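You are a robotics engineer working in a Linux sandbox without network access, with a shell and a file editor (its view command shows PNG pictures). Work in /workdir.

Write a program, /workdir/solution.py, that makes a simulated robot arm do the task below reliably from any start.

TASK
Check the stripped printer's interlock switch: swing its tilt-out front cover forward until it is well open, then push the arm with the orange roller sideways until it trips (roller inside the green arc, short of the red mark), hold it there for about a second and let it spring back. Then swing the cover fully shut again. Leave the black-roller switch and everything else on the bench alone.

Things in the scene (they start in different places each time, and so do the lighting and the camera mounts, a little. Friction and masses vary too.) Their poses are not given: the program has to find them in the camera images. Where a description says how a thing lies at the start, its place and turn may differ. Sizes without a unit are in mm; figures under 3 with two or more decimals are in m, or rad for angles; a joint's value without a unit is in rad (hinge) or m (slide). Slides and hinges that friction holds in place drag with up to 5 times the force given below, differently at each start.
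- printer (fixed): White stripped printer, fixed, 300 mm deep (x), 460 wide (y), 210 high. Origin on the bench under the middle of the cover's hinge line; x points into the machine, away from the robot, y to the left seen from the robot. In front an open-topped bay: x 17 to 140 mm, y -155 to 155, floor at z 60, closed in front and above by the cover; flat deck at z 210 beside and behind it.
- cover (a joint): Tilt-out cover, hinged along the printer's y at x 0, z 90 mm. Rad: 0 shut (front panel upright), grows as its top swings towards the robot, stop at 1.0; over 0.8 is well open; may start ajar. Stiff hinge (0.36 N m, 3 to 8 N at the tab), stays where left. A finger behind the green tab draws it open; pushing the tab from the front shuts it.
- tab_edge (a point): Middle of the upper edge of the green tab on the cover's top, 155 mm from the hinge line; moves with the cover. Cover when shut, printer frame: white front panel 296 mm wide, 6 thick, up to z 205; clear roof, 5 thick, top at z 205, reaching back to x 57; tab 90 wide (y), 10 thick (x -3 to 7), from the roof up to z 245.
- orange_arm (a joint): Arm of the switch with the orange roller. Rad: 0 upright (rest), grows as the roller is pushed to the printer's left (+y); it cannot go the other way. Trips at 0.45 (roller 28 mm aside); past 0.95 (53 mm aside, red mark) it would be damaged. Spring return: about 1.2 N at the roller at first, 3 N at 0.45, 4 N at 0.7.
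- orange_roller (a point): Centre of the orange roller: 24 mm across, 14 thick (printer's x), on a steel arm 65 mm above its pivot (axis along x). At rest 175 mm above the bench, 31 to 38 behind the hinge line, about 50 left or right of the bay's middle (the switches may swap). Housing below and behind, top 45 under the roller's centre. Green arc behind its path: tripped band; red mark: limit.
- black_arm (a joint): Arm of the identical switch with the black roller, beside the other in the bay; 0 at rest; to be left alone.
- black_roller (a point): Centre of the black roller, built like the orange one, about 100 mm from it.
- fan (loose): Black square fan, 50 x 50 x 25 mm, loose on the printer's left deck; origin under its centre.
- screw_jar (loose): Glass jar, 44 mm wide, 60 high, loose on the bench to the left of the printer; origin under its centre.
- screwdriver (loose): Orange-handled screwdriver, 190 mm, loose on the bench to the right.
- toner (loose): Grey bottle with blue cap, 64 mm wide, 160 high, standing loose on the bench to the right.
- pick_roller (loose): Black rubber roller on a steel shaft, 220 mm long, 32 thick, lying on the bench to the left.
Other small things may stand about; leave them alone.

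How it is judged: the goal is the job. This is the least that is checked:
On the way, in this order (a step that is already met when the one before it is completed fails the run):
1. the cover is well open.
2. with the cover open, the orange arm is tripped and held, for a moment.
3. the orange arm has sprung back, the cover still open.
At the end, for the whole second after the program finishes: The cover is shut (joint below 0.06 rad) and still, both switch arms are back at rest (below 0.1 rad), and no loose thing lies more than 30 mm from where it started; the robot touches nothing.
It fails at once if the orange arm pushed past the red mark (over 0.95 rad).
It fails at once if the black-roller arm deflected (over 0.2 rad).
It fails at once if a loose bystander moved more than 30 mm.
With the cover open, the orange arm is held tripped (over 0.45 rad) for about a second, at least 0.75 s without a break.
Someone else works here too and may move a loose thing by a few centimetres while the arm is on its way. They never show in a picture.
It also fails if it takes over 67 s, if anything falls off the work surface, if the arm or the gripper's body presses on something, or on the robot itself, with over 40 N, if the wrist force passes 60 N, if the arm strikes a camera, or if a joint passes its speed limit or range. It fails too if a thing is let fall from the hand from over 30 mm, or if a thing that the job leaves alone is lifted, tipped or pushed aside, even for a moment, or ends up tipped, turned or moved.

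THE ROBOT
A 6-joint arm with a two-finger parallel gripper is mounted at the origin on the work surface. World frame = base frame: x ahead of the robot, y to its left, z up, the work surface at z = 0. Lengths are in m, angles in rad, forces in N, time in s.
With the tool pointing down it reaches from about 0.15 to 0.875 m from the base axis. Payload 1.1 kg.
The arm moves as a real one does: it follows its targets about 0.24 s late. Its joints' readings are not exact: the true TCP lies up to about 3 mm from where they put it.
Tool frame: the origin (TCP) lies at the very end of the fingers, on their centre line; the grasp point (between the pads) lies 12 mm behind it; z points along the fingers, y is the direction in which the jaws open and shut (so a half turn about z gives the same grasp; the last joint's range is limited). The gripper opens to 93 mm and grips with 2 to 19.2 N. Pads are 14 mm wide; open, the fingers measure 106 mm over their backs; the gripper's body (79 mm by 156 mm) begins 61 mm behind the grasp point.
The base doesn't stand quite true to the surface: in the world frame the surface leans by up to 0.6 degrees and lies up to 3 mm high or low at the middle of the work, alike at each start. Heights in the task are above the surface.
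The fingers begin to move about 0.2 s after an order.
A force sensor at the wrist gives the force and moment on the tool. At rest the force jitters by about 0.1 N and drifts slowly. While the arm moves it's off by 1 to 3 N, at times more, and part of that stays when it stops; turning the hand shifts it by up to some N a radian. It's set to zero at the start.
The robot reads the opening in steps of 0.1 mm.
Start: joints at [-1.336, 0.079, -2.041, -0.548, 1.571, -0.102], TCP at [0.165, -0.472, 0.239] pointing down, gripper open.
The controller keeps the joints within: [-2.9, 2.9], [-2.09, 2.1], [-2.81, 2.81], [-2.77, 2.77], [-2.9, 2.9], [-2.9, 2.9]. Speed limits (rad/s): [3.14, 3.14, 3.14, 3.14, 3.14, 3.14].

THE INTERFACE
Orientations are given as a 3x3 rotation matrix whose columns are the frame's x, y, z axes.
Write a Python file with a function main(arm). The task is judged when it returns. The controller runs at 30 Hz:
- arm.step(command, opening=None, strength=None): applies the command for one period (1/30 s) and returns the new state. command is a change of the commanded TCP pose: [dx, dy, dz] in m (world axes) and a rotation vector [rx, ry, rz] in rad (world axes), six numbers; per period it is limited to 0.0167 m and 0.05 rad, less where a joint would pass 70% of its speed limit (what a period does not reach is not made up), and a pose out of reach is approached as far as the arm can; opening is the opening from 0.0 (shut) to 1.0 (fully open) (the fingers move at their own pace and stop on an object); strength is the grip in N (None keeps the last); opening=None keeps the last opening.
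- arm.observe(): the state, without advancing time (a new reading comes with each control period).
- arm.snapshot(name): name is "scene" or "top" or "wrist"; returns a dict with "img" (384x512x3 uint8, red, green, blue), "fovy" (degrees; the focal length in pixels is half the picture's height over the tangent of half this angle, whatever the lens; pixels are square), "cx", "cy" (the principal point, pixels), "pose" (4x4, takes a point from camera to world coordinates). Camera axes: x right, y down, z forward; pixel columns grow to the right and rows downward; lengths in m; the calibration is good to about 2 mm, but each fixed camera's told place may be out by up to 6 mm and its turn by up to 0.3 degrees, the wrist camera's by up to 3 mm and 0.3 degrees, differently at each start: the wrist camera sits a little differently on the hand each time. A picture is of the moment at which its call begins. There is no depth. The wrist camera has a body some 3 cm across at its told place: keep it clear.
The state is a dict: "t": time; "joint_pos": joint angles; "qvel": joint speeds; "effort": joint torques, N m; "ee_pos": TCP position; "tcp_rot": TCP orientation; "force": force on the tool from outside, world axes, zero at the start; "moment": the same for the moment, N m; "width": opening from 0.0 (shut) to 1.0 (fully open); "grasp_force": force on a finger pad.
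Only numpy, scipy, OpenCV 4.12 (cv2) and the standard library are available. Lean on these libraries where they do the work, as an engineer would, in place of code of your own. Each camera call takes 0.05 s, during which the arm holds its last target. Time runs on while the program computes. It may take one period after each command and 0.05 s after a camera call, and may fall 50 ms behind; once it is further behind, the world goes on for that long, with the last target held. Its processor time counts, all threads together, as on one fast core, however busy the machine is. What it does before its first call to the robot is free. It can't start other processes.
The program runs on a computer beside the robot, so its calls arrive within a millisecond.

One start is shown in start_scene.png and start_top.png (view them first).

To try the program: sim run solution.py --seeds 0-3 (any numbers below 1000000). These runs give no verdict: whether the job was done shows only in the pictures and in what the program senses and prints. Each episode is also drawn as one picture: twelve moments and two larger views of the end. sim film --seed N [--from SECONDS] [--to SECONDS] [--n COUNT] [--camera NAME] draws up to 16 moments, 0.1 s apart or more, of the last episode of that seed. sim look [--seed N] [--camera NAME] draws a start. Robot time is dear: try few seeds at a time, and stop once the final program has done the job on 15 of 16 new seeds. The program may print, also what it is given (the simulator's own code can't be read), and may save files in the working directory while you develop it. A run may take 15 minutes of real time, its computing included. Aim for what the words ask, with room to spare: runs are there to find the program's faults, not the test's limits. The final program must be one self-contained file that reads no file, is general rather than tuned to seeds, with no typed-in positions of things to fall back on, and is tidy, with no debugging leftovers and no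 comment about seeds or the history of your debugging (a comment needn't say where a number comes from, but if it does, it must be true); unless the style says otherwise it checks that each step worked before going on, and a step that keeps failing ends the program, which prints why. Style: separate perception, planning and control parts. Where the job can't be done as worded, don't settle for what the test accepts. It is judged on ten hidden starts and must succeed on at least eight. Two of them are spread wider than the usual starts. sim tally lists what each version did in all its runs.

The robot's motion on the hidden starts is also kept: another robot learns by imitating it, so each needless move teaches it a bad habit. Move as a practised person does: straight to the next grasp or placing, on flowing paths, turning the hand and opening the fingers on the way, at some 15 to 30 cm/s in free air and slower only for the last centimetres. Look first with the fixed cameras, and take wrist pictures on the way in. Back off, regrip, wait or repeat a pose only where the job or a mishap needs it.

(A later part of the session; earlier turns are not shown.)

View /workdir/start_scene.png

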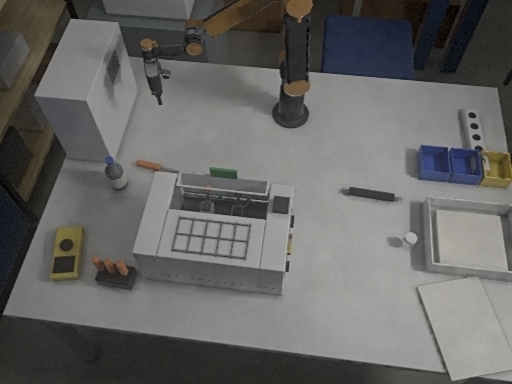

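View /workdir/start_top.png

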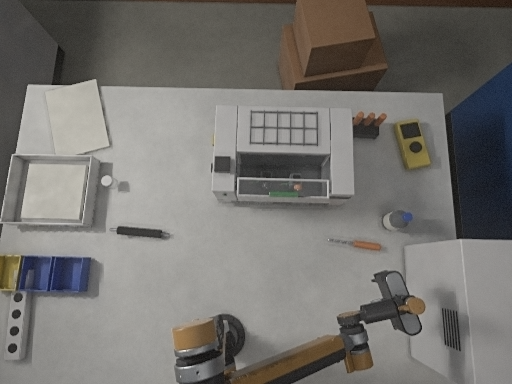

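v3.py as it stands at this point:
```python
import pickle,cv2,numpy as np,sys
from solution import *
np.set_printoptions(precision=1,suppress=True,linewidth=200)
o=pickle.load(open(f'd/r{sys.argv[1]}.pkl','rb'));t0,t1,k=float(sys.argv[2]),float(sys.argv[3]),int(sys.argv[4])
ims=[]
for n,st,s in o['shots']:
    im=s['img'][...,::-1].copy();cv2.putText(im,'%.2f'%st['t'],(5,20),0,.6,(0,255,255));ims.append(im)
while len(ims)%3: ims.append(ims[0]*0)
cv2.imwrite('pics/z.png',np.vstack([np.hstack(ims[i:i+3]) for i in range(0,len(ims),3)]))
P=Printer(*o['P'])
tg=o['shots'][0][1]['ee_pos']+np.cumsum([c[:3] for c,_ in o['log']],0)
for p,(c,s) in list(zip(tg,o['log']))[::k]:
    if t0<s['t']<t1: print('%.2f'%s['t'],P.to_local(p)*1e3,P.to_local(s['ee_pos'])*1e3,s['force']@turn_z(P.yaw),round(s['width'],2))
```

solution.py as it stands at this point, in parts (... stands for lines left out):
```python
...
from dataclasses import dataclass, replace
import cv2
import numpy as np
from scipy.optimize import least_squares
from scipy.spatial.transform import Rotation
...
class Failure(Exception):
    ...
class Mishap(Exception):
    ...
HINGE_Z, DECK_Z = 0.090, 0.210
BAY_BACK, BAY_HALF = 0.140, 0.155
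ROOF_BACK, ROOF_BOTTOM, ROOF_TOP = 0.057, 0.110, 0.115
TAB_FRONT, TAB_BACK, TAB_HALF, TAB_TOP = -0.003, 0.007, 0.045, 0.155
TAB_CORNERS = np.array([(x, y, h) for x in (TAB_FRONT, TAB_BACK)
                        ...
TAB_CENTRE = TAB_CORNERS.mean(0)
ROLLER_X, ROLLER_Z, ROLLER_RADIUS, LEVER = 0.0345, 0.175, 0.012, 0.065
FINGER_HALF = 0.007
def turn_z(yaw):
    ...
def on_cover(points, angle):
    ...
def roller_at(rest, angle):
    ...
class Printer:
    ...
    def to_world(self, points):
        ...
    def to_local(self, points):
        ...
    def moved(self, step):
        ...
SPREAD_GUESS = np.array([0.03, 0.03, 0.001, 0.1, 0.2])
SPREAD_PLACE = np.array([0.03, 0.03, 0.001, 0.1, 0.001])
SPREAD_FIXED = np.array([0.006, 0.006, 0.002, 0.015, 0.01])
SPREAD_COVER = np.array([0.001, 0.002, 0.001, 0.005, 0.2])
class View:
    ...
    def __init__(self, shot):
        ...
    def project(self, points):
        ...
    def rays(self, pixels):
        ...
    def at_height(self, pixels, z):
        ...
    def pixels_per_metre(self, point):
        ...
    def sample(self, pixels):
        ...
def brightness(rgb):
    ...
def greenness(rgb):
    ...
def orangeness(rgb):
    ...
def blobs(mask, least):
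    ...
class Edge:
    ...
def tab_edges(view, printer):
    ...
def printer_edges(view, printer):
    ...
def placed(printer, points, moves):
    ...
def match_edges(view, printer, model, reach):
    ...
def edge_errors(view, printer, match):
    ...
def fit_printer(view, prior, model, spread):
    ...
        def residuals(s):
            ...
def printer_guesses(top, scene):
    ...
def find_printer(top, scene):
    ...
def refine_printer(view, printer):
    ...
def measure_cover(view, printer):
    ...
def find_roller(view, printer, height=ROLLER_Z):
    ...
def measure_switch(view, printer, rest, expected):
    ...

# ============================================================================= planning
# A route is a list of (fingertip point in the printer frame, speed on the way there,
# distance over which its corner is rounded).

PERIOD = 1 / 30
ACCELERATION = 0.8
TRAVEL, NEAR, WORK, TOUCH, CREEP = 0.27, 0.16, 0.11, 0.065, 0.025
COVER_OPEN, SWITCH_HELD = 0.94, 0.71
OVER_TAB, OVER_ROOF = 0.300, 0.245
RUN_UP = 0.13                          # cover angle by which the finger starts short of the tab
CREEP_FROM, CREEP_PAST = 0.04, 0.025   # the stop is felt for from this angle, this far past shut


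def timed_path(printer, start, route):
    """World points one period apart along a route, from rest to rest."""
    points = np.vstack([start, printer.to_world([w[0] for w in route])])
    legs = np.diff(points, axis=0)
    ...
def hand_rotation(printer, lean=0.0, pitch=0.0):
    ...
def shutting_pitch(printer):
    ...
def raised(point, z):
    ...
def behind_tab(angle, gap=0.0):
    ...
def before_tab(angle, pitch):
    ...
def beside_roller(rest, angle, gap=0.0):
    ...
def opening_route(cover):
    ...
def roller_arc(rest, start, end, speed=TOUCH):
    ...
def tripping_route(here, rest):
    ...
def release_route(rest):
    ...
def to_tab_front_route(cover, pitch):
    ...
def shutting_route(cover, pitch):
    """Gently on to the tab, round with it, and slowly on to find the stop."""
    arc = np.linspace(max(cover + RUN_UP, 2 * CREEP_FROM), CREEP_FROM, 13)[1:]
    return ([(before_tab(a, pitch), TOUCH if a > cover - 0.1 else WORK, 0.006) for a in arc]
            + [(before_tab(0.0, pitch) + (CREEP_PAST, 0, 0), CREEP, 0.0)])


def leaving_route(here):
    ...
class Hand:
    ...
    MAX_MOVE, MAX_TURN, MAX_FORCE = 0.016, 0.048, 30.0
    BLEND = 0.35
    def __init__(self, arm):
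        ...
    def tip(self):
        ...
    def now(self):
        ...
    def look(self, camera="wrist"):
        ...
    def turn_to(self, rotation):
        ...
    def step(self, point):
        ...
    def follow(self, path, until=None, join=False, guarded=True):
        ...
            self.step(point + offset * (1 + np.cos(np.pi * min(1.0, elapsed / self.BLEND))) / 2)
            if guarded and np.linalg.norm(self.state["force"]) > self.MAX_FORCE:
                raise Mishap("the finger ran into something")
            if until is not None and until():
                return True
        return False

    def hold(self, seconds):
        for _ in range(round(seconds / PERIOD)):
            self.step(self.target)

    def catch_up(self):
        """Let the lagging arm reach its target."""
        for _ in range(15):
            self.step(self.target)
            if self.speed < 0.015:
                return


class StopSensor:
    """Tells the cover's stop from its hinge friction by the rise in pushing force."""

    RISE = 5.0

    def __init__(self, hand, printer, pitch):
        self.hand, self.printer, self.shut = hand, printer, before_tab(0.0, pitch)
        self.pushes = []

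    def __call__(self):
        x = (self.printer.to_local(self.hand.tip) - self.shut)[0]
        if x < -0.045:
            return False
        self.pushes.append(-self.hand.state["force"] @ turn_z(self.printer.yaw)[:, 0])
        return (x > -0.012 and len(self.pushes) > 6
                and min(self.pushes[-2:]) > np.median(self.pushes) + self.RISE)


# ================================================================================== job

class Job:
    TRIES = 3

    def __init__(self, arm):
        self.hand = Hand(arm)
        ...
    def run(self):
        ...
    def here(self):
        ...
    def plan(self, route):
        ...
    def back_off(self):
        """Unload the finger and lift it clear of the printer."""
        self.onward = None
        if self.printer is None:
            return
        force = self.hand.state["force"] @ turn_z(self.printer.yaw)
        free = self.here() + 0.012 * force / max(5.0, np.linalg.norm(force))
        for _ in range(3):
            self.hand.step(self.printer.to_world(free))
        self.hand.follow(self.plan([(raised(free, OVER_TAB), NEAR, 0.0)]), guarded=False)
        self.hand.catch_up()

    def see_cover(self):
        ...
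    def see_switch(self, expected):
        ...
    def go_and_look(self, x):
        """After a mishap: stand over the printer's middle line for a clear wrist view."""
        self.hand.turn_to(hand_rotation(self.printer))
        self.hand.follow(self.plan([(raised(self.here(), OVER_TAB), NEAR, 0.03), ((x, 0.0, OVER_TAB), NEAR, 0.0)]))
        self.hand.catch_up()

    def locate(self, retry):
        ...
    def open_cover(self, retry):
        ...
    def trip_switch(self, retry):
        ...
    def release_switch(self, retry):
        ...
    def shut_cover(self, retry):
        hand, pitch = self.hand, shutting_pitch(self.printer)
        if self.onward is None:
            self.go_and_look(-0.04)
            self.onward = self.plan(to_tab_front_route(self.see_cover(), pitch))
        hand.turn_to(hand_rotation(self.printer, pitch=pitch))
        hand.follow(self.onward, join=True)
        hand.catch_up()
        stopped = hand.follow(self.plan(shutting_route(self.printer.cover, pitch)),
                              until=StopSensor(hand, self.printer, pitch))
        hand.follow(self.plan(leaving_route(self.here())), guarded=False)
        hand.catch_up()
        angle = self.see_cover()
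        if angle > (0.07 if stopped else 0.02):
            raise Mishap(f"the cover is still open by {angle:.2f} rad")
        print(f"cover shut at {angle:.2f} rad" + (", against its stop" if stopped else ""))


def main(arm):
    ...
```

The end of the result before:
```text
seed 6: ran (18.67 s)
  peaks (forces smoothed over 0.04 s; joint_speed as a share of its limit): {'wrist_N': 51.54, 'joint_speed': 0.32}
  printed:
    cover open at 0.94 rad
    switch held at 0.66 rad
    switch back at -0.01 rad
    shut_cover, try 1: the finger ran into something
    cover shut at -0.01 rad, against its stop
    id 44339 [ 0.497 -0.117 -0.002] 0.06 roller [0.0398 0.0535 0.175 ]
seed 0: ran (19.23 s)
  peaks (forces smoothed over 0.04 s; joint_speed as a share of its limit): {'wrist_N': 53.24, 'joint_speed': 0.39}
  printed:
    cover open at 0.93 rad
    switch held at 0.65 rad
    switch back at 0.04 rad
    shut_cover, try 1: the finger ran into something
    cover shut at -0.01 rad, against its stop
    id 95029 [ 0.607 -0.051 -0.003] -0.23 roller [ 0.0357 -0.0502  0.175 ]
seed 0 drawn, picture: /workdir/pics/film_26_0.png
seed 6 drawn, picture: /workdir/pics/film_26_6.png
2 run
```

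```bash
cd /workdir; python3 v3.py 44339 9.8 20 2; python3 v3.py 95029 10 14 1
```

View /workdir/pics/z.png

```text
9.83 [-133.3    0.   125.8] [-141.5   -2.8  162.8] [-0.8 -0.1  0.4] 0.0
9.90 [-131.6    0.   120.8] [-138.5   -2.9  152.8] [-0.4  1.3  0.3] 0.0
9.97 [-131.     0.   119.1] [-135.9   -2.8  143.3] [-0.9 -0.  -0.8] 0.0
10.03 [-131.     0.   119.1] [-133.8   -2.5  135.4] [ 0.1 -0.3 -0.3] 0.0
10.10 [-131.     0.   119.1] [-132.4   -2.2  129.6] [-0.3  0.2  0.3] 0.0
10.17 [-131.     0.   119.1] [-131.5   -2.1  126.1] [-0.2  0.   0.2] 0.0
10.23 [-131.     0.   119.1] [-130.9   -2.   124.2] [-0.2 -0.3  0.1] 0.0
10.30 [-131.     0.   119.1] [-130.7   -1.7  122.9] [-0.3 -0.3 -0.1] 0.0
10.37 [-130.8    0.   119.7] [-130.6   -1.4  122. ] [-0.8  0.  -0.2] 0.0
10.43 [-129.6    0.   122.7] [-130.6   -1.2  121.4] [-0.7 -0.2 -0.1] 0.0
10.50 [-128.     0.   126.7] [-130.6   -1.   121.3] [-0.2 -0.   0.5] 0.0
10.57 [-126.4    0.   130.8] [-131.    -0.2  121. ] [-0.5 -0.3 -0.4] 0.0
10.63 [-124.7    0.   134.7] [-130.3   -0.1  122.8] [-0.6 -0.6 -0.2] 0.0
10.70 [-122.9    0.   138.7] [-128.7   -0.3  126.1] [ 0.2 -1.  -0.3] 0.0
10.77 [-121.1    0.   142.6] [-127.    -0.4  129.9] [-0.9 -0.6 -0.6] 0.0
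10.83 [-118.9    0.   147. ] [-125.2   -0.6  133.8] [-0.4 -0.7 -0.1] 0.0
10.90 [-115.9    0.   152.5] [-123.4   -0.6  137.7] [-0.4 -0.7  0.6] 0.0
10.97 [-112.2    0.   158.9] [-121.5   -0.6  141.8] [-0.7 -0.6 -0. ] 0.0
11.03 [-108.3    0.   165.1] [-120.9   -0.3  144.6] [-4.2 -1.  -4.4] 0.0
11.10 [-104.1    0.   171.1] [-118.4   -0.1  149.2] [-3.6 -0.6 -4.5] 0.0
11.17 [-99.8   0.  177. ] [-115.1   -0.   154.7] [-1.7 -0.6 -4.3] 0.0
11.23 [-95.2   0.  182.7] [-111.5   -0.   160.5] [-3.  -0.4 -4.6] 0.0
11.30 [-90.4   0.  188.3] [-107.6   -0.   166.2] [-3.4 -0.7 -4.7] 0.0
11.37 [-85.4   0.  193.6] [-103.4   -0.   172. ] [-3.  -0.3 -5.5] 0.0
11.43 [-80.2   0.  198.8] [-99.   -0.  177.6] [-3.   0.1 -4.4] 0.0
11.50 [-74.8   0.  203.7] [-94.4  -0.  183.2] [-2.9 -0.2 -4.3] 0.0
11.57 [-69.2   0.  208.4] [-89.5  -0.  188.5] [-3.2 -0.4 -4.4] 0.0
11.63 [-63.3   0.  212.9] [-84.5  -0.1 193.7] [-2.7 -0.7 -4.7] 0.0
11.70 [-57.2   0.  216.9] [-79.1  -0.1 198.8] [-1.9 -0.2 -5. ] 0.0
11.77 [-50.7   0.  220.3] [-73.   -0.2 204.1] [-2.1 -0.  -4.5] 0.0
11.83 [-43.8   0.  222.7] [-66.8  -0.4 209.7] [-2.2 -0.7 -4.8] 0.0
11.90 [-36.7   0.  224.4] [-60.3  -0.6 214.7] [-3.7 -0.3 -4.4] 0.0
11.97 [-29.5   0.  225.8] [-53.7  -0.6 218.4] [-3.6 -0.8 -4.9] 0.0
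12.03 [-22.2   0.  226.8] [-47.   -0.7 221. ] [-4.9  0.2 -4.8] 0.0
12.10 [-15.8   0.  227.4] [-40.   -0.8 223.1] [-4.8  0.1 -4.1] 0.0
12.17 [-11.9   0.  227.5] [-32.9  -0.8 224.9] [-4.1  0.6 -3.9] 0.0
12.23 [ -9.5   0.  227.6] [-26.2  -0.9 226.2] [-4.4  0.3 -4. ] 0.0
12.30 [ -7.8   0.  227.6] [-20.5  -0.9 227. ] [-4.1 -0.4 -3.3] 0.0
12.37 [ -6.2   0.  227.6] [-16.1  -0.9 227.5] [-4.  -0.9 -3.5] 0.0
12.43 [ -4.5   0.  227.6] [-12.8  -0.9 227.8] [-4.7 -0.5 -3.9] 0.0
12.50 [ -2.9   0.  227.6] [-10.2  -0.9 227.9] [-4.5 -0.7 -4.1] 0.0
12.57 [ -1.2   0.  227.7] [ -8.   -0.9 228. ] [-4.8 -0.8 -4.3] 0.0
12.63 [  0.5   0.  227.7] [ -6.5  -1.  227.7] [-19.7   2.    5.1] 0.0
12.70 [-14.3   0.6 231.2] [ -6.1  -1.1 227.5] [-40.9   7.3  17.2] 0.0
12.77 [-17.3   0.7 231.8] [ -6.1  -1.1 227.6] [-40.1   6.1  16.1] 0.0
12.83 [-17.3   0.7 233.6] [ -7.   -0.6 228.6] [-5.  -1.2 -4.5] 0.0
12.90 [-17.3   0.7 238.8] [ -7.5  -0.1 232.6] [-0.8  0.4 -0.2] 0.0
12.97 [-17.3   0.7 247.5] [ -9.5  -0.1 235.4] [-0.5 -0.4 -0.1] 0.0
13.03 [-17.3   0.7 258. ] [-12.1   0.1 237.8] [-0.6 -0.4 -1.3] 0.0
13.10 [-17.3   0.7 268.6] [-14.4   0.5 241.4] [-0.7 -0.2 -0.3] 0.0
13.17 [-17.3   0.7 279.1] [-15.5   0.6 247.9] [ 0.4  0.6 -0.7] 0.0
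13.23 [-17.3   0.7 289.1] [-15.7   0.5 256.5] [ 0.2 -0.2 -0.5] 0.0
13.30 [-17.3   0.7 296.1] [-15.8   0.4 266. ] [-0.6 -1.  -0.8] 0.0
13.37 [-17.3   0.7 299.3] [-15.8   0.4 275.6] [-0.8 -0.7  0. ] 0.0
13.43 [-17.3   0.7 300. ] [-15.8   0.4 284.4] [-1.3 -0.  -0.1] 0.0
13.50 [-17.3   0.7 300. ] [-15.8   0.4 291.1] [-0.8  0.4  0. ] 0.0
13.57 [-17.3   0.7 300. ] [-16.1   0.4 295.4] [-0.6 -0.2  0.4] 0.0
13.63 [-17.3   0.7 300. ] [-16.5   0.5 297.6] [-0.   0.2 -0. ] 0.0
13.70 [-17.3   0.7 300. ] [-16.7   0.4 298.7] [-0.6 -0.2 -0.2] 0.0
13.77 [-17.1   0.6 300. ] [-16.9   0.3 299.4] [-0.3  0.1  0.2] 0.0
13.83 [-18.4   0.4 300. ] [-17.    0.2 299.8] [-0.4 -0.3  0.1] 0.0
13.90 [-22.7   0.3 300. ] [-17.2   0.1 300.1] [-0.4 -0.2  0.2] 0.0
13.97 [-30.1   0.2 300. ] [-18.   -0.  300.1] [-0.3 -0.3 -0.6] 0.0
14.03 [-36.4   0.1 300. ] [-20.1  -0.2 300.2] [-0.1 -0.5 -0.2] 0.0
14.10 [-39.4   0.  300. ] [-23.7  -0.5 300.8] [-0.9 -0.1  0.2] 0.0
14.17 [-40.   0. 300.] [-28.6  -0.6 300.7] [-0.3  0.1  0.8] 0.0
14.23 [-40.   0. 300.] [-32.8  -0.7 300.5] [-0.8 -0.   0. ] 0.0
14.30 [-40.   0. 300.] [-35.8  -1.4 300.6] [-0.9 -0.   0.3] 0.0
14.37 [-40.   0. 300.] [-37.7  -1.6 301.1] [-0.6 -0.6  0.8] 0.0
14.43 [-40.   0. 300.] [-38.7  -1.7 301.9] [-0.6  0.5 -0.1] 0.0
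14.55 [-40.2   0.  299.4] [-39.6  -1.7 302.1] [-0.2 -0.1  0.2] 0.0
14.62 [-41.2   0.  296.5] [-39.7  -1.7 302.1] [-0.2 -0.  -0.2] 0.0
14.68 [-42.7   0.  290.2] [-40.   -1.6 301.8] [ 0.1 -0.5  0.5] 0.0
14.75 [-43.1   0.  280.4] [-40.4  -1.5 300.3] [-0.8 -0.  -0.3] 0.0
14.82 [-40.8   0.  269.4] [-40.7  -1.5 297.4] [-0.5 -0.1  0.7] 0.0
14.88 [-37.6   0.  259.7] [-40.8  -1.1 291.5] [-0.6  0.3  0.2] 0.0
14.95 [-34.4   0.  250. ] [-40.1  -0.8 283.7] [-1.1 -0.8 -0.1] 0.0
15.02 [-31.1   0.  240.4] [-38.5  -0.8 275. ] [-1.5 -0.1  0.7] 0.0
15.08 [-28.5   0.  232.6] [-36.1  -0.8 265.7] [-0.5 -0.3  1.1] 0.0
15.15 [-27.   0. 228.] [-33.5  -0.9 256.3] [0.4 1.  0. ] 0.0
15.22 [-26.5   0.  226.4] [-31.   -0.9 247.4] [ 0.4  0.2 -0.5] 0.0
15.28 [-26.5   0.  226.4] [-29.1  -0.8 240. ] [-0.2  0.3 -0.8] 0.0
15.35 [-26.5   0.  226.4] [-27.8  -0.8 234.8] [-0.6 -0.2  0.1] 0.0
15.42 [-26.5   0.  226.4] [-27.   -0.7 231.6] [-0.2  0.4 -0.1] 0.0
15.48 [-26.5   0.  226.4] [-26.6  -0.7 229.9] [-1.2 -0.1 -0.6] 0.0
15.55 [-26.5   0.  226.4] [-26.4  -0.6 228.9] [-0.5 -0.1 -0.5] 0.0
15.62 [-24.7   0.  226.6] [-26.3  -0.6 228.5] [-0.5  0.  -0.2] 0.0
15.68 [-20.6   0.  227.1] [-26.1  -0.6 228.3] [-0.3  0.2  0.1] 0.0
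15.75 [-16.4   0.  227.5] [-25.3  -0.7 228.1] [-0.2 -0.2  0.5] 0.0
15.82 [-14.2   0.  227.6] [-24.1  -0.9 227.4] [-0.5 -0.1 -0.3] 0.0
15.88 [-12.5   0.  227.6] [-21.5  -1.1 227.4] [-0.3 -0.2 -0.4] 0.0
15.95 [-10.9   0.  227.6] [-18.7  -1.1 227.7] [-0.9 -0.1  0.1] 0.0
16.02 [ -9.2   0.  227.6] [-16.1  -0.9 227.9] [-0.9 -0.3  0.2] 0.0
16.08 [ -7.6   0.  227.6] [-14.   -0.8 228. ] [-0.6  0.1  0.4] 0.0
16.15 [ -5.9   0.  227.6] [-12.   -0.7 228.1] [-0.9 -0.   0.2] 0.0
16.22 [ -4.3   0.  227.6] [-10.2  -0.7 228.2] [-0.5 -0.3  0.5] 0.0
16.28 [ -2.6   0.  227.6] [ -8.4  -0.7 228.3] [-0.5 -0.5 -0.3] 0.0
16.35 [ -1.    0.  227.7] [ -6.9  -0.7 228.2] [-7.4  1.5  2.8] 0.0
16.42 [ -0.8  -0.  227.7] [ -6.3  -0.8 228. ] [-28.5   6.7  17. ] 0.0
16.48 [ -3.8  -0.1 227.7] [ -6.1  -0.9 227.9] [-41.9   9.7  24.7] 0.0
16.55 [-10.3  -0.3 227.8] [ -6.   -0.9 227.9] [-44.5  10.   26.4] 0.0
16.62 [-19.4  -0.6 228.4] [ -6.1  -0.8 228. ] [-35.9   7.4  20.2] 0.0
16.68 [-27.5  -0.7 231.5] [ -7.1  -0.6 228.3] [-2.7 -0.5  0.8] 0.0
16.75 [-34.3  -0.8 237.8] [-10.4  -0.7 228.9] [ 0.6 -0.5 -0.5] 0.0
16.82 [-40.2  -0.8 245.2] [-16.6  -0.7 230. ] [ 0.2  0.3 -0.8] 0.0
16.88 [-44.2  -0.8 250.2] [-23.3  -0.9 233.2] [-0.2  0.5  0.1] 0.0
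16.95 [-46.1  -0.8 252.6] [-29.4  -1.2 238.3] [-0.5 -0.5  0.8] 0.0
17.02 [-46.5  -0.8 253. ] [-34.6  -1.3 243.6] [-1.7 -1.2  0. ] 0.0
17.08 [-46.5  -0.8 253. ] [-38.6  -1.4 247.8] [-0.9 -0.2  0.6] 0.0
17.15 [-46.5  -0.8 253. ] [-41.4  -1.4 250.5] [-0.4  0.1 -0.1] 0.0
17.22 [-46.5  -0.8 253. ] [-43.3  -1.4 252. ] [-0.7 -0.2 -0. ] 0.0
17.28 [-46.5  -0.8 253. ] [-44.6  -1.4 252.6] [-0.9 -0.1 -0. ] 0.0
10.03 [-142.8    0.   160.9] [-152.2   -2.   197.4] [-0.6  1.3 -1.2] 0.0
10.07 [-140.5    0.   156.1] [-151.    -1.7  192.8] [-0.6  0.5 -0.9] 0.0
10.10 [-138.1    0.   151.4] [-149.5   -1.5  188.1] [ 0.4 -0.1  0.2] 0.0
10.13 [-135.8    0.   146.6] [-148.3   -1.4  183.1] [-0.2  0.2 -1.7] 0.0
10.17 [-133.5    0.   141.8] [-146.9   -1.2  178.1] [-1.5  0.7 -0.6] 0.0
10.20 [-131.4    0.   137.5] [-145.1   -1.   173.3] [-1.1  0.4 -0.8] 0.0
10.23 [-129.7    0.   133.9] [-143.1   -0.8  168.6] [-2.   0.4  0. ] 0.0
10.27 [-128.4    0.   131.1] [-141.1   -0.6  163.9] [-1.4 -0.6 -0.7] 0.0
10.30 [-127.4    0.   129.2] [-139.    -0.4  159.2] [-0.2 -0.6  0.3] 0.0
10.33 [-126.9    0.   128.2] [-137.    -0.3  154.7] [ 0.2 -0.4 -0.9] 0.0
10.37 [-126.7    0.   127.6] [-135.2   -0.2  150.4] [ 0.  -1.  -1.1] 0.0
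10.40 [-126.7    0.   127.6] [-133.6   -0.2  146.4] [-0.9  0.  -0.1] 0.0
10.43 [-126.7    0.   127.6] [-132.2   -0.2  142.9] [ 0.   0.1 -0.4] 0.0
10.47 [-126.7    0.   127.6] [-131.    -0.2  139.9] [ 0.2  0.4 -0.6] 0.0
10.50 [-126.7    0.   127.6] [-130.    -0.2  137.5] [-0.1 -0.4  0.1] 0.0
10.53 [-126.7    0.   127.6] [-129.2   -0.2  135.6] [-0.  -0.4 -0.1] 0.0
10.57 [-126.7    0.   127.6] [-128.6   -0.2  134.2] [-0.3 -0.6 -0.3] 0.0
10.60 [-126.7    0.   127.6] [-128.    -0.2  133. ] [ 0.1 -0.3 -0.1] 0.0
10.63 [-126.7    0.   127.6] [-127.6   -0.3  132.2] [ 0.2 -0.7 -0.1] 0.0
10.67 [-126.7    0.   127.6] [-127.3   -0.3  131.5] [ 0.1 -0.4  0.2] 0.0
10.70 [-126.7    0.   127.6] [-127.    -0.3  131. ] [ 0.1 -0.3  0.1] 0.0
10.73 [-126.7    0.   127.6] [-126.8   -0.4  130.6] [-0.2 -0.4 -0.2] 0.0
10.77 [-126.4    0.   128.1] [-126.7   -0.4  130.2] [-0.7 -0.4  0.1] 0.0
10.80 [-126.     0.   129.2] [-126.6   -0.4  130. ] [-0.7 -0.5 -0.1] 0.0
10.83 [-125.3    0.   131.1] [-126.5   -0.4  129.7] [-0.6 -0.4 -0.2] 0.0
10.87 [-124.5    0.   133.1] [-126.4   -0.5  129.6] [-0.6 -0.3 -0.3] 0.0
10.90 [-123.7    0.   135.1] [-126.2   -0.5  129.7] [-0.3 -0.2  0.3] 0.0
10.93 [-123.     0.   137.1] [-126.1   -0.5  129.6] [-0.3 -0.4 -0.5] 0.0
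10.97 [-122.2    0.   139.1] [-125.9   -0.5  129.7] [-0.5 -0.1 -0.6] 0.0
11.00 [-121.3    0.   141.1] [-125.6   -0.6  130.4] [-0.3 -0.2 -0.9] 0.0
11.03 [-120.5    0.   143.1] [-125.1   -0.6  131.5] [-0.2 -0.6 -0.3] 0.0
11.07 [-119.6    0.   145.1] [-124.5   -0.6  133. ] [-0.1 -0.1 -0.8] 0.0
11.10 [-118.7    0.   147. ] [-123.8   -0.6  134.7] [-0.3 -0.9 -0.7] 0.0
11.13 [-117.8    0.   149. ] [-123.    -0.6  136.5] [-0.6 -0.7 -0.2] 0.0
11.17 [-116.8    0.   150.9] [-122.2   -0.6  138.4] [-1.4 -0.1 -0.6] 0.0
11.20 [-115.8    0.   153.1] [-121.4   -0.6  140.3] [-1.2  0.2 -0.7] 0.0
11.23 [-114.5    0.   155.5] [-120.6   -0.6  142.3] [-0.9  0.3 -0.2] 0.0
11.27 [-113.1    0.   158.3] [-119.7   -0.6  144.2] [-0.8 -0.3  0. ] 0.0
11.30 [-111.3   -0.   161.4] [-118.8   -0.6  146.2] [-0.8 -0.9  0. ] 0.0
11.33 [-109.5   -0.   164.5] [-117.9   -0.6  148.2] [-1.  -0.6 -0.5] 0.0
11.37 [-107.6    0.   167.6] [-116.9   -0.6  150.3] [-0.7 -0.6 -0.4] 0.0
11.40 [-105.7    0.   170.7] [-116.1   -0.5  152.1] [-2.3 -0.6 -6.7] 0.0
11.43 [-103.7   -0.   173.8] [-116.3   -0.6  152.6] [-3.2 -0.2 -8.5] 0.0
11.47 [-101.6    0.   176.8] [-115.8   -0.6  154. ] [-3.7 -0.4 -8.9] 0.0
11.50 [-99.5   0.  179.7] [-114.7   -0.6  156.2] [-3.6 -0.4 -9.3] 0.0
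11.53 [-97.3   0.  182.7] [-113.1   -0.6  158.8] [-3.5 -0.8 -8.1] 0.0
11.57 [-95.1   0.  185.5] [-111.4   -0.7  161.5] [-3.9 -0.3 -7.8] 0.0
11.60 [-92.8   0.  188.4] [-109.6   -0.7  164.4] [-3.8 -0.6 -7.7] 0.0
11.63 [-90.5   0.  191.2] [-107.7   -0.7  167.2] [-3.4 -1.  -6.7] 0.0
11.67 [-88.1   0.  193.9] [-105.8   -0.7  170.1] [-3.4 -1.1 -7.3] 0.0
11.70 [-85.6   0.  196.6] [-103.7   -0.7  172.9] [-3.7 -1.1 -7.5] 0.0
11.73 [-83.1   0.  199.2] [-101.7   -0.7  175.8] [-2.4 -1.  -7.6] 0.0
11.77 [-80.6   0.  201.8] [-99.6  -0.7 178.5] [-3.6 -1.2 -7.8] 0.0
11.80 [-78.    0.  204.4] [-97.4  -0.7 181.3] [-3.7 -0.5 -7.7] 0.0
11.83 [-75.3   0.  206.8] [-95.1  -0.7 184. ] [-4.  -1.1 -8.2] 0.0
11.87 [-72.5   0.  209.1] [-92.8  -0.7 186.7] [-4.4 -1.1 -8. ] 0.0
11.90 [-69.5   0.  211.2] [-90.5  -0.7 189.3] [-3.  -0.8 -8.2] 0.0
11.93 [-66.3   0.  213. ] [-88.1  -0.7 191.9] [-2.4 -1.  -8.1] 0.0
11.97 [-63.1   0.  214.7] [-85.6  -0.7 194.4] [-3.5 -0.7 -8.8] 0.0
12.00 [-59.8   0.  216.2] [-83.   -0.7 196.9] [-3.3 -1.1 -8.9] 0.0
12.03 [-56.4   0.  217.6] [-80.3  -0.7 199.2] [-3.8 -1.3 -9. ] 0.0
12.07 [-53.    0.  218.8] [-77.6  -0.7 201.4] [-3.6 -0.6 -8.9] 0.0
12.10 [-49.5   0.  220. ] [-74.6  -0.7 203.6] [-3.9 -0.6 -9.5] 0.0
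12.13 [-46.1   0.  221.1] [-71.3  -0.7 206.2] [-3.7 -0.7 -9.7] 0.0
12.17 [-42.6   0.  222.1] [-67.8  -0.7 209. ] [-4.  -0.8 -9.9] 0.0
12.20 [-39.   0. 223.] [-64.2  -0.7 211.6] [-3.7 -1.3 -8.3] 0.0
12.23 [-35.5   0.  223.8] [-60.9  -0.7 213.4] [-5.2 -0.5 -9.1] 0.0
12.27 [-31.9   0.  224.5] [-57.7  -0.7 214.9] [-6.2 -0.5 -8.7] 0.0
12.30 [-28.3   0.  225.1] [-54.3  -0.7 216.4] [-6.5 -0.7 -8.4] 0.0
12.33 [-24.7   0.  225.6] [-50.9  -0.7 217.8] [-6.3 -0.5 -7. ] 0.0
12.37 [-21.1   0.  226.1] [-47.4  -0.7 219. ] [-6.7 -0.6 -8. ] 0.0
12.40 [-17.7   0.  226.4] [-43.9  -0.8 220.2] [-7.8 -0.9 -7.5] 0.0
12.43 [-15.    0.  226.6] [-40.4  -0.8 221.3] [-7.6 -0.9 -6.1] 0.0
12.47 [-12.9   0.  226.7] [-36.8  -0.8 222.3] [-8.  -0.3 -5.8] 0.0
12.50 [-11.3   0.  226.7] [-33.3  -0.8 223.2] [-7.6 -0.4 -6.1] 0.0
12.53 [-10.    0.  226.8] [-29.9  -0.8 223.9] [-7.8  0.1 -5.1] 0.0
12.57 [ -9.    0.  226.8] [-26.7  -0.9 224.5] [-7.7  0.  -5.4] 0.0
12.60 [ -8.2   0.  226.8] [-23.7  -0.9 225. ] [-7.2 -0.5 -4.8] 0.0
12.63 [ -7.4   0.  226.8] [-21.1  -0.9 225.4] [-7.9 -1.  -4.6] 0.0
12.67 [ -6.5   0.  226.8] [-18.8  -0.9 225.7] [-7.9 -1.8 -5.2] 0.0
12.70 [ -5.7   0.  226.8] [-16.8  -0.9 225.9] [-7.5 -1.9 -4.9] 0.0
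12.73 [ -4.9   0.  226.8] [-15.   -0.9 226.1] [-7.7 -1.6 -4.7] 0.0
12.77 [ -4.1   0.  226.8] [-13.5  -0.9 226.3] [-7.8 -1.4 -4.7] 0.0
12.80 [ -3.2   0.  226.8] [-12.1  -0.9 226.4] [-7.9 -1.1 -4.9] 0.0
12.83 [ -2.4   0.  226.8] [-10.9  -0.9 226.4] [-8.  -1.4 -4.5] 0.0
12.87 [ -1.6   0.  226.8] [ -9.7  -1.  226.5] [-7.9 -1.5 -4.9] 0.0
12.90 [ -0.7   0.  226.8] [ -8.6  -1.  226.6] [-7.8 -1.3 -5. ] 0.0
12.93 [  0.1   0.  226.8] [ -7.6  -1.  226.6] [-7.7 -1.5 -5. ] 0.0
12.97 [  0.9   0.  226.8] [ -6.6  -1.  226.6] [-7.4 -1.6 -4.4] 0.0
13.00 [  1.7   0.  226.8] [ -5.7  -1.  226.7] [-7.6 -1.8 -4.8] 0.0
13.03 [  2.6   0.  226.9] [ -5.1  -1.  226.4] [-20.2  -2.3   1.1] 0.0
13.07 [  3.4   0.  226.9] [ -4.8  -1.  226.3] [-31.5  -2.9   7.2] 0.0
13.10 [-12.4  -1.6 228.5] [ -4.7  -1.  226.3] [-38.9  -3.6  10.3] 0.0
13.13 [-16.5  -2.  229. ] [ -4.6  -0.9 226.2] [-44.8  -4.2  13.5] 0.0
13.17 [-16.5  -2.  229. ] [ -4.6  -0.9 226.2] [-39.7  -3.8  10.9] 0.0
13.20 [-16.5  -2.  229.6] [ -5.1  -1.  226.4] [-16.7  -1.7   0.1] 0.0
13.23 [-16.5  -2.  230.6] [ -5.7  -1.  227.1] [-2.9 -0.  -4.3] 0.0
13.27 [-16.5  -2.  232.7] [ -5.9  -1.2 229.3] [-1.5  0.3 -1.1] 0.0
13.30 [-16.5  -2.  235.6] [ -6.4  -1.5 231.4] [ 0.4 -0.2 -0.3] 0.0
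13.33 [-16.5  -2.  239.3] [ -7.5  -1.7 232.7] [-0.3 -0.2 -0.1] 0.0
13.37 [-16.5  -2.  243.9] [ -8.8  -1.9 233.7] [-0.4 -0.  -0.4] 0.0
13.40 [-16.5  -2.  249. ] [-10.2  -2.1 234.5] [-0.4 -0.2 -0.5] 0.0
13.43 [-16.5  -2.  254.2] [-11.4  -2.2 235.5] [-1.  -0.1 -0.2] 0.0
13.47 [-16.5  -2.  259.3] [-12.5  -2.3 237.1] [-1.1 -0.1 -0.3] 0.0
13.50 [-16.5  -2.  264.5] [-13.3  -2.4 239.3] [-0.6  0.  -0.5] 0.0
13.53 [-16.5  -2.  269.6] [-14.3  -2.5 241.7] [-1.   0.6 -1.4] 0.0
13.57 [-16.5  -2.  274.8] [-15.   -2.6 244.8] [-1.   0.  -1.1] 0.0
13.60 [-16.5  -2.  279.9] [-15.3  -2.6 248.5] [-0.7 -0.1 -1.5] 0.0
13.63 [-16.5  -2.  285. ] [-15.4  -2.6 252.8] [-1.1 -0.2 -1.1] 0.0
13.67 [-16.5  -2.  289.6] [-15.5  -2.6 257.4] [-0.3 -0.2 -0.4] 0.0
13.70 [-16.5  -2.  293.3] [-15.5  -2.6 262.1] [-0.4 -0.4 -0.6] 0.0
13.73 [-16.5  -2.  296.2] [-15.6  -2.6 266.9] [-1.  -0.1 -0.1] 0.0
13.77 [-16.5  -2.  298.3] [-15.6  -2.6 271.7] [-0.9 -0.5  1. ] 0.0
13.80 [-16.5  -2.  299.4] [-15.6  -2.6 276.4] [-0.8 -1.6  0.7] 0.0
13.83 [-16.5  -2.  300. ] [-15.6  -2.6 280.9] [-1.1 -1.2 -0. ] 0.0
13.87 [-16.5  -2.  300. ] [-15.6  -2.6 285. ] [-1.  -0.5  0.2] 0.0
13.90 [-16.5  -2.  300. ] [-15.6  -2.6 288.6] [-0.9 -1.   0.3] 0.0
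13.93 [-16.5  -2.  300. ] [-15.6  -2.6 291.6] [-0.9 -0.7  0.3] 0.0
13.97 [-16.5  -2.  300. ] [-15.7  -2.6 293.9] [-1.1 -0.4  0.9] 0.0
```

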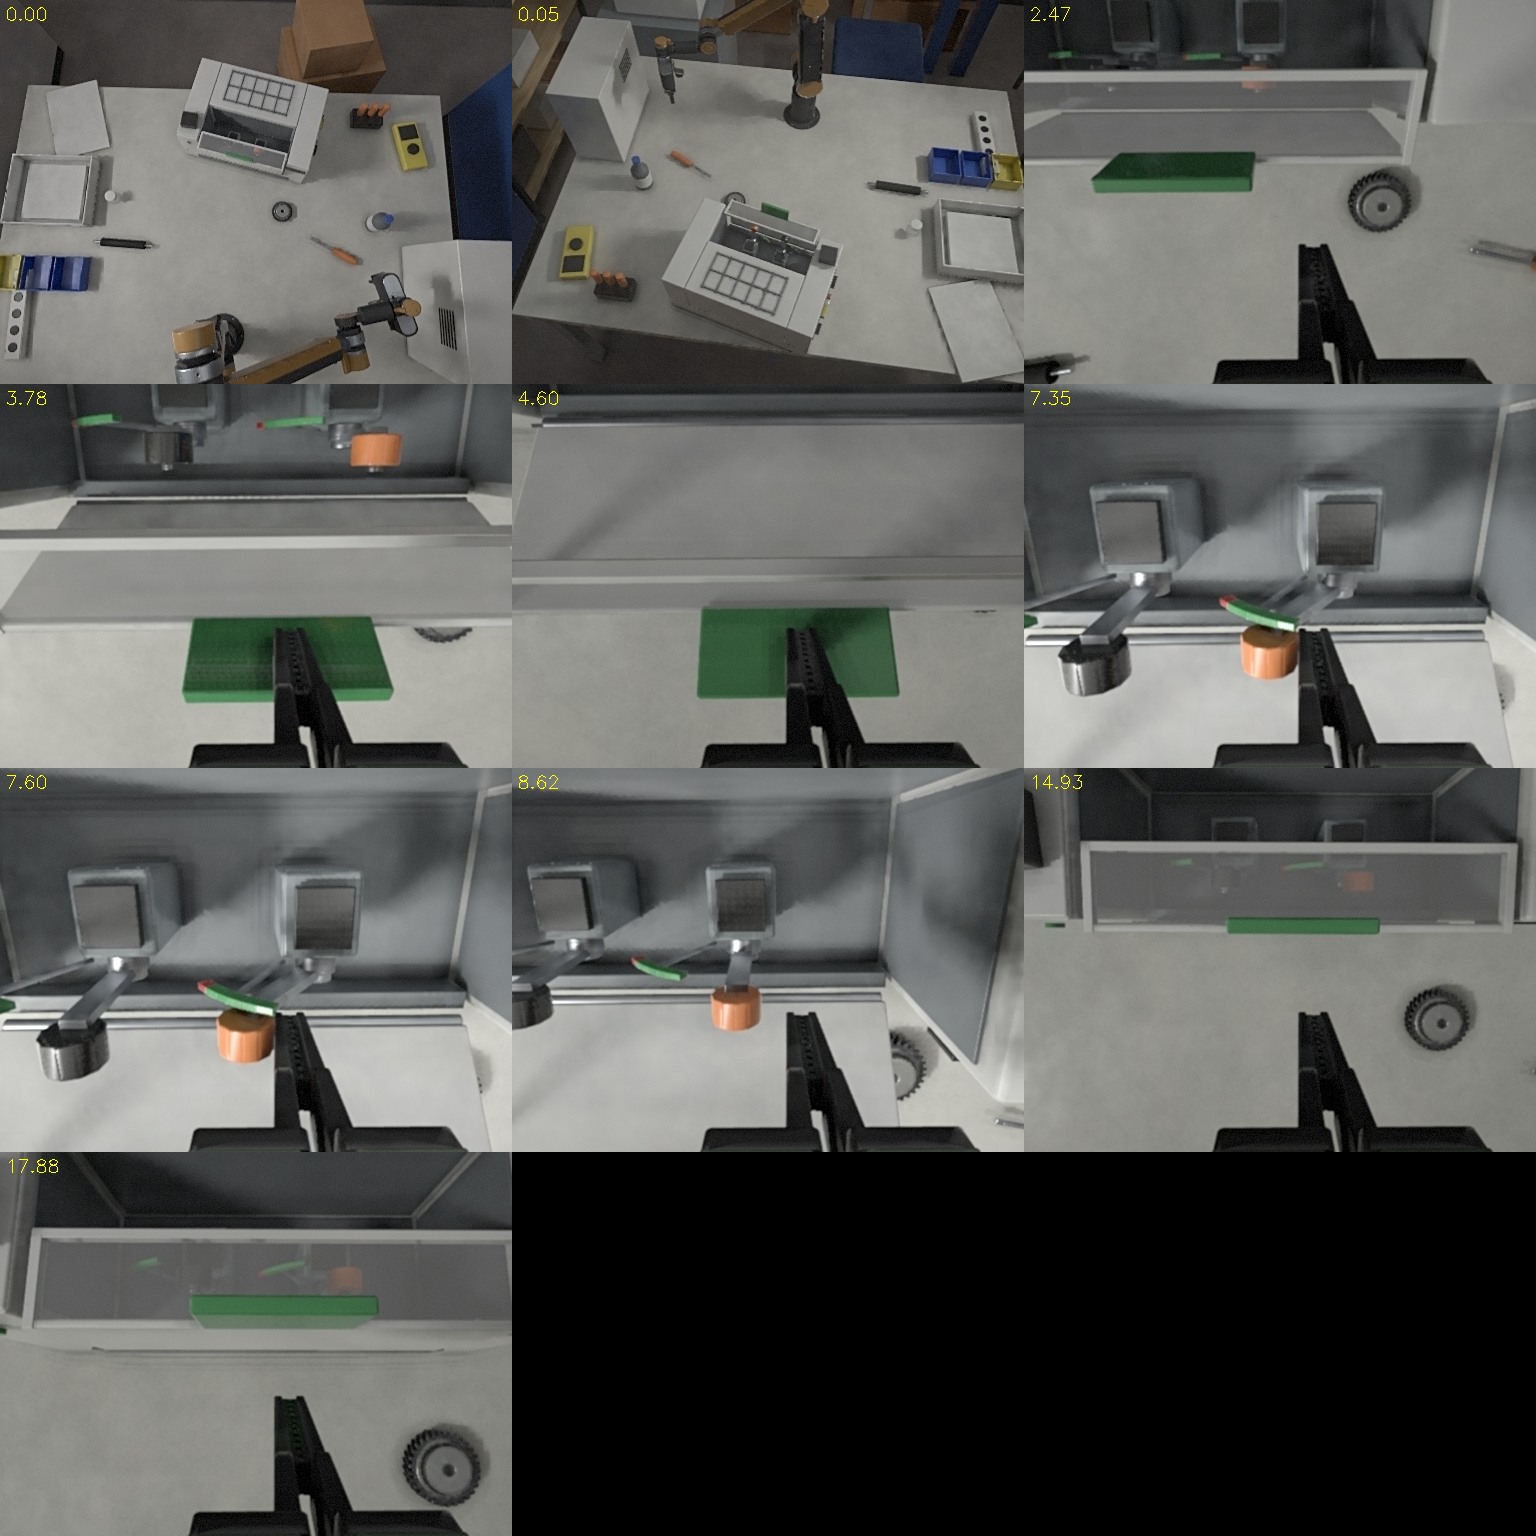

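```bash
cd /workdir; python3 - <<'E'
s=open('solution.py').read()
def rep(a,b):
    global s
    assert s.count(a)==1,a
    s=s.replace(a,b)
def between(a,b,new):
    global s
    i=s.index(a);j=s.index(b,i);s=s[:i]+new+s[j:]
rep("0.065, 0.025\n","0.065, 0.009\n")
rep("COVER_OPEN, SWITCH_HELD = 0.94","COVER_OPEN, SWITCH_HELD = 0.925")
rep("CREEP_FROM, CREEP_PAST = 0.04, 0.025","CREEP_FROM, CREEP_PAST = 0.03, 0.016")
rep('''    return ([(before_tab(a, pitch), TOUCH if a > cover - 0.1 else WORK, 0.006) for a in arc]
            + [(before_tab(0.0, pitch) + (CREEP_PAST, 0, 0), CREEP, 0.0)])
''','''    route = [(before_tab(a, pitch), TOUCH if a > cover - 0.1 else WORK, 0.006) for a in arc[:-1]]
    return route + [(before_tab(CREEP_FROM, pitch), TOUCH, 0.0),
                    (before_tab(0.0, pitch) + (CREEP_PAST, 0, 0), CREEP, 0.0)]
''')
rep('''    def hold(self, seconds):''','''    def recoil(self, offset):
        """Pull the target back at once: against a hard stop the force grows within a period."""
        point = self.tip + offset
        for _ in range(2):
            self.step(point)

    def hold(self, seconds):''')
between("class StopSensor","# ================================================================================== job",'''class StopSensor:
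    """Tells the cover's stop from its hinge friction by the rise in pushing force."""

    RISE, MOST_FRICTION = 3.5, 13.0

    def __init__(self, hand, printer, pitch):
        self.hand, self.printer, self.shut = hand, printer, before_tab(0.0, pitch)
        self.pushes = []

    def __call__(self):
        self.pushes.append(-self.hand.state["force"] @ turn_z(self.printer.yaw)[:, 0])
        if (self.printer.to_local(self.hand.tip) - self.shut)[0] < -0.008:
            return False
        # A cover that was all but shut gives no run over which to feel its friction.
        friction = np.median(self.pushes[-10:]) if self.printer.cover > 0.25 else self.MOST_FRICTION
        return self.pushes[-1] > friction + self.RISE


''')
between('''        force = self.hand.state["force"] @''','''        self.hand.catch_up()''','''        force = self.hand.state["force"]
        self.hand.recoil(0.012 * force / max(5.0, np.linalg.norm(force)))
        free = self.printer.to_local(self.hand.target)
        self.hand.follow(self.plan([(raised(free, OVER_TAB), NEAR, 0.0)]), guarded=False)
''')
rep('''        hand.follow(self.onward, join=True)
        hand.catch_up()
''','''        hand.follow(self.onward, join=True)
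''')
rep('''        hand.follow(self.plan(leaving_route(self.here())), guarded=False)
''','''        hand.recoil(turn_z(self.printer.yaw) @ (-0.004, 0, 0))
        hand.follow(self.plan(leaving_route(self.here())), guarded=False)
''')
rep("(0.07 if stopped else 0.02)","(0.05 if stopped else 0.01)")
open('solution.py','w').write(s)
E
cat > t5.py <<'E'
import pickle,glob
from solution import *
np.set_printoptions(precision=1,suppress=True,linewidth=200)
for f in sorted(glob.glob('d/r*.pkl')):
    o=pickle.load(open(f,'rb'));P=Printer(*o['P']);V=[View(s) for n,_,s in o['shots'] if n=='wrist']
    out=[]
    for v in (V[1],V[5]):
        a=find_roller(v,P,.175);b=find_roller(v,P,.18);out.append((a,(b-a)/5e-3))
    A=sum(np.eye(3)-np.outer(d,d)/(d@d) for a,d in out);B=sum((np.eye(3)-np.outer(d,d)/(d@d))@a for a,d in out)
    print(f,P.origin[2]*1e3,out[0][0]*1e3,out[1][0]*1e3,np.linalg.solve(A,B)*1e3)
E
python3 t5.py; cat solution.py tail.py > dev.py; sim run dev.py --seeds 1,2,7,8
```

```text
d/r27543.pkl -1.9411496007549547 [ 33.7  50.8 175. ] [ 30.9  50.6 175. ] [ 33.6  49.8 180.2]
d/r44339.pkl -2.026312988101014 [ 39.8  53.5 175. ] [ 35.1  53.  175. ] [ 39.4  51.4 183.6]
d/r95029.pkl -2.6909902212822505 [ 35.7 -50.2 175. ] [ 31.3 -47.7 175. ] [ 35.3 -48.2 182.4]
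seed 1: ran (21.27 s)
  peaks (forces smoothed over 0.04 s; joint_speed as a share of its limit): {'wrist_N': 24.18, 'joint_speed': 0.33}
  printed:
    cover open at 0.90 rad
    switch held at 0.71 rad
    switch back at 0.06 rad
    shut_cover, try 1: the wrist camera does not show the tab
    shut_cover, try 2: the wrist camera does not show the tab
    shut_cover, try 3: the wrist camera does not show the tab
    stopped shut_cover failed 3 times
    id 87915 [ 0.532 -0.025 -0.002] 0.39 roller [ 0.037  -0.0594  0.175 ]
seed 2: ran (15.62 s)
  peaks (forces smoothed over 0.04 s; joint_speed as a share of its limit): {'wrist_N': 15.91, 'joint_speed': 0.27}
  printed:
    cover open at 0.92 rad
    switch held at 0.67 rad
    switch back at 0.04 rad
    cover shut at -0.11 rad, against its stop
    id 66149 [ 0.552 -0.066 -0.003] -0.72 roller [ 0.0356 -0.0543  0.175 ]
seed 7: ran (20.75 s)
  peaks (forces smoothed over 0.04 s; joint_speed as a share of its limit): {'wrist_N': 22.8, 'joint_speed': 0.39}
  printed:
    cover open at 0.91 rad
    switch held at 0.69 rad
    switch back at 0.04 rad
    shut_cover, try 1: the wrist camera does not show the tab
    cover shut at -0.11 rad, against its stop
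    id 36870 [ 0.626  0.091 -0.002] 0.01 roller [ 0.0396 -0.0542  0.175 ]
seed 8: ran (16.12 s)
  peaks (forces smoothed over 0.04 s; joint_speed as a share of its limit): {'wrist_N': 16.95, 'joint_speed': 0.36}
  printed:
    cover open at 0.93 rad
    switch held at 0.69 rad
    switch back at -0.01 rad
    cover shut at -0.01 rad, against its stop
    id 88979 [ 0.589  0.179 -0.002] 0.07 roller [0.0371 0.051  0.175 ]
seed 1 drawn, picture: /workdir/pics/film_30_1.png
seed 2 drawn, picture: /workdir/pics/film_30_2.png
seed 7 drawn, picture: /workdir/pics/film_30_7.png
seed 8 drawn, picture: /workdir/pics/film_30_8.png
4 run
```

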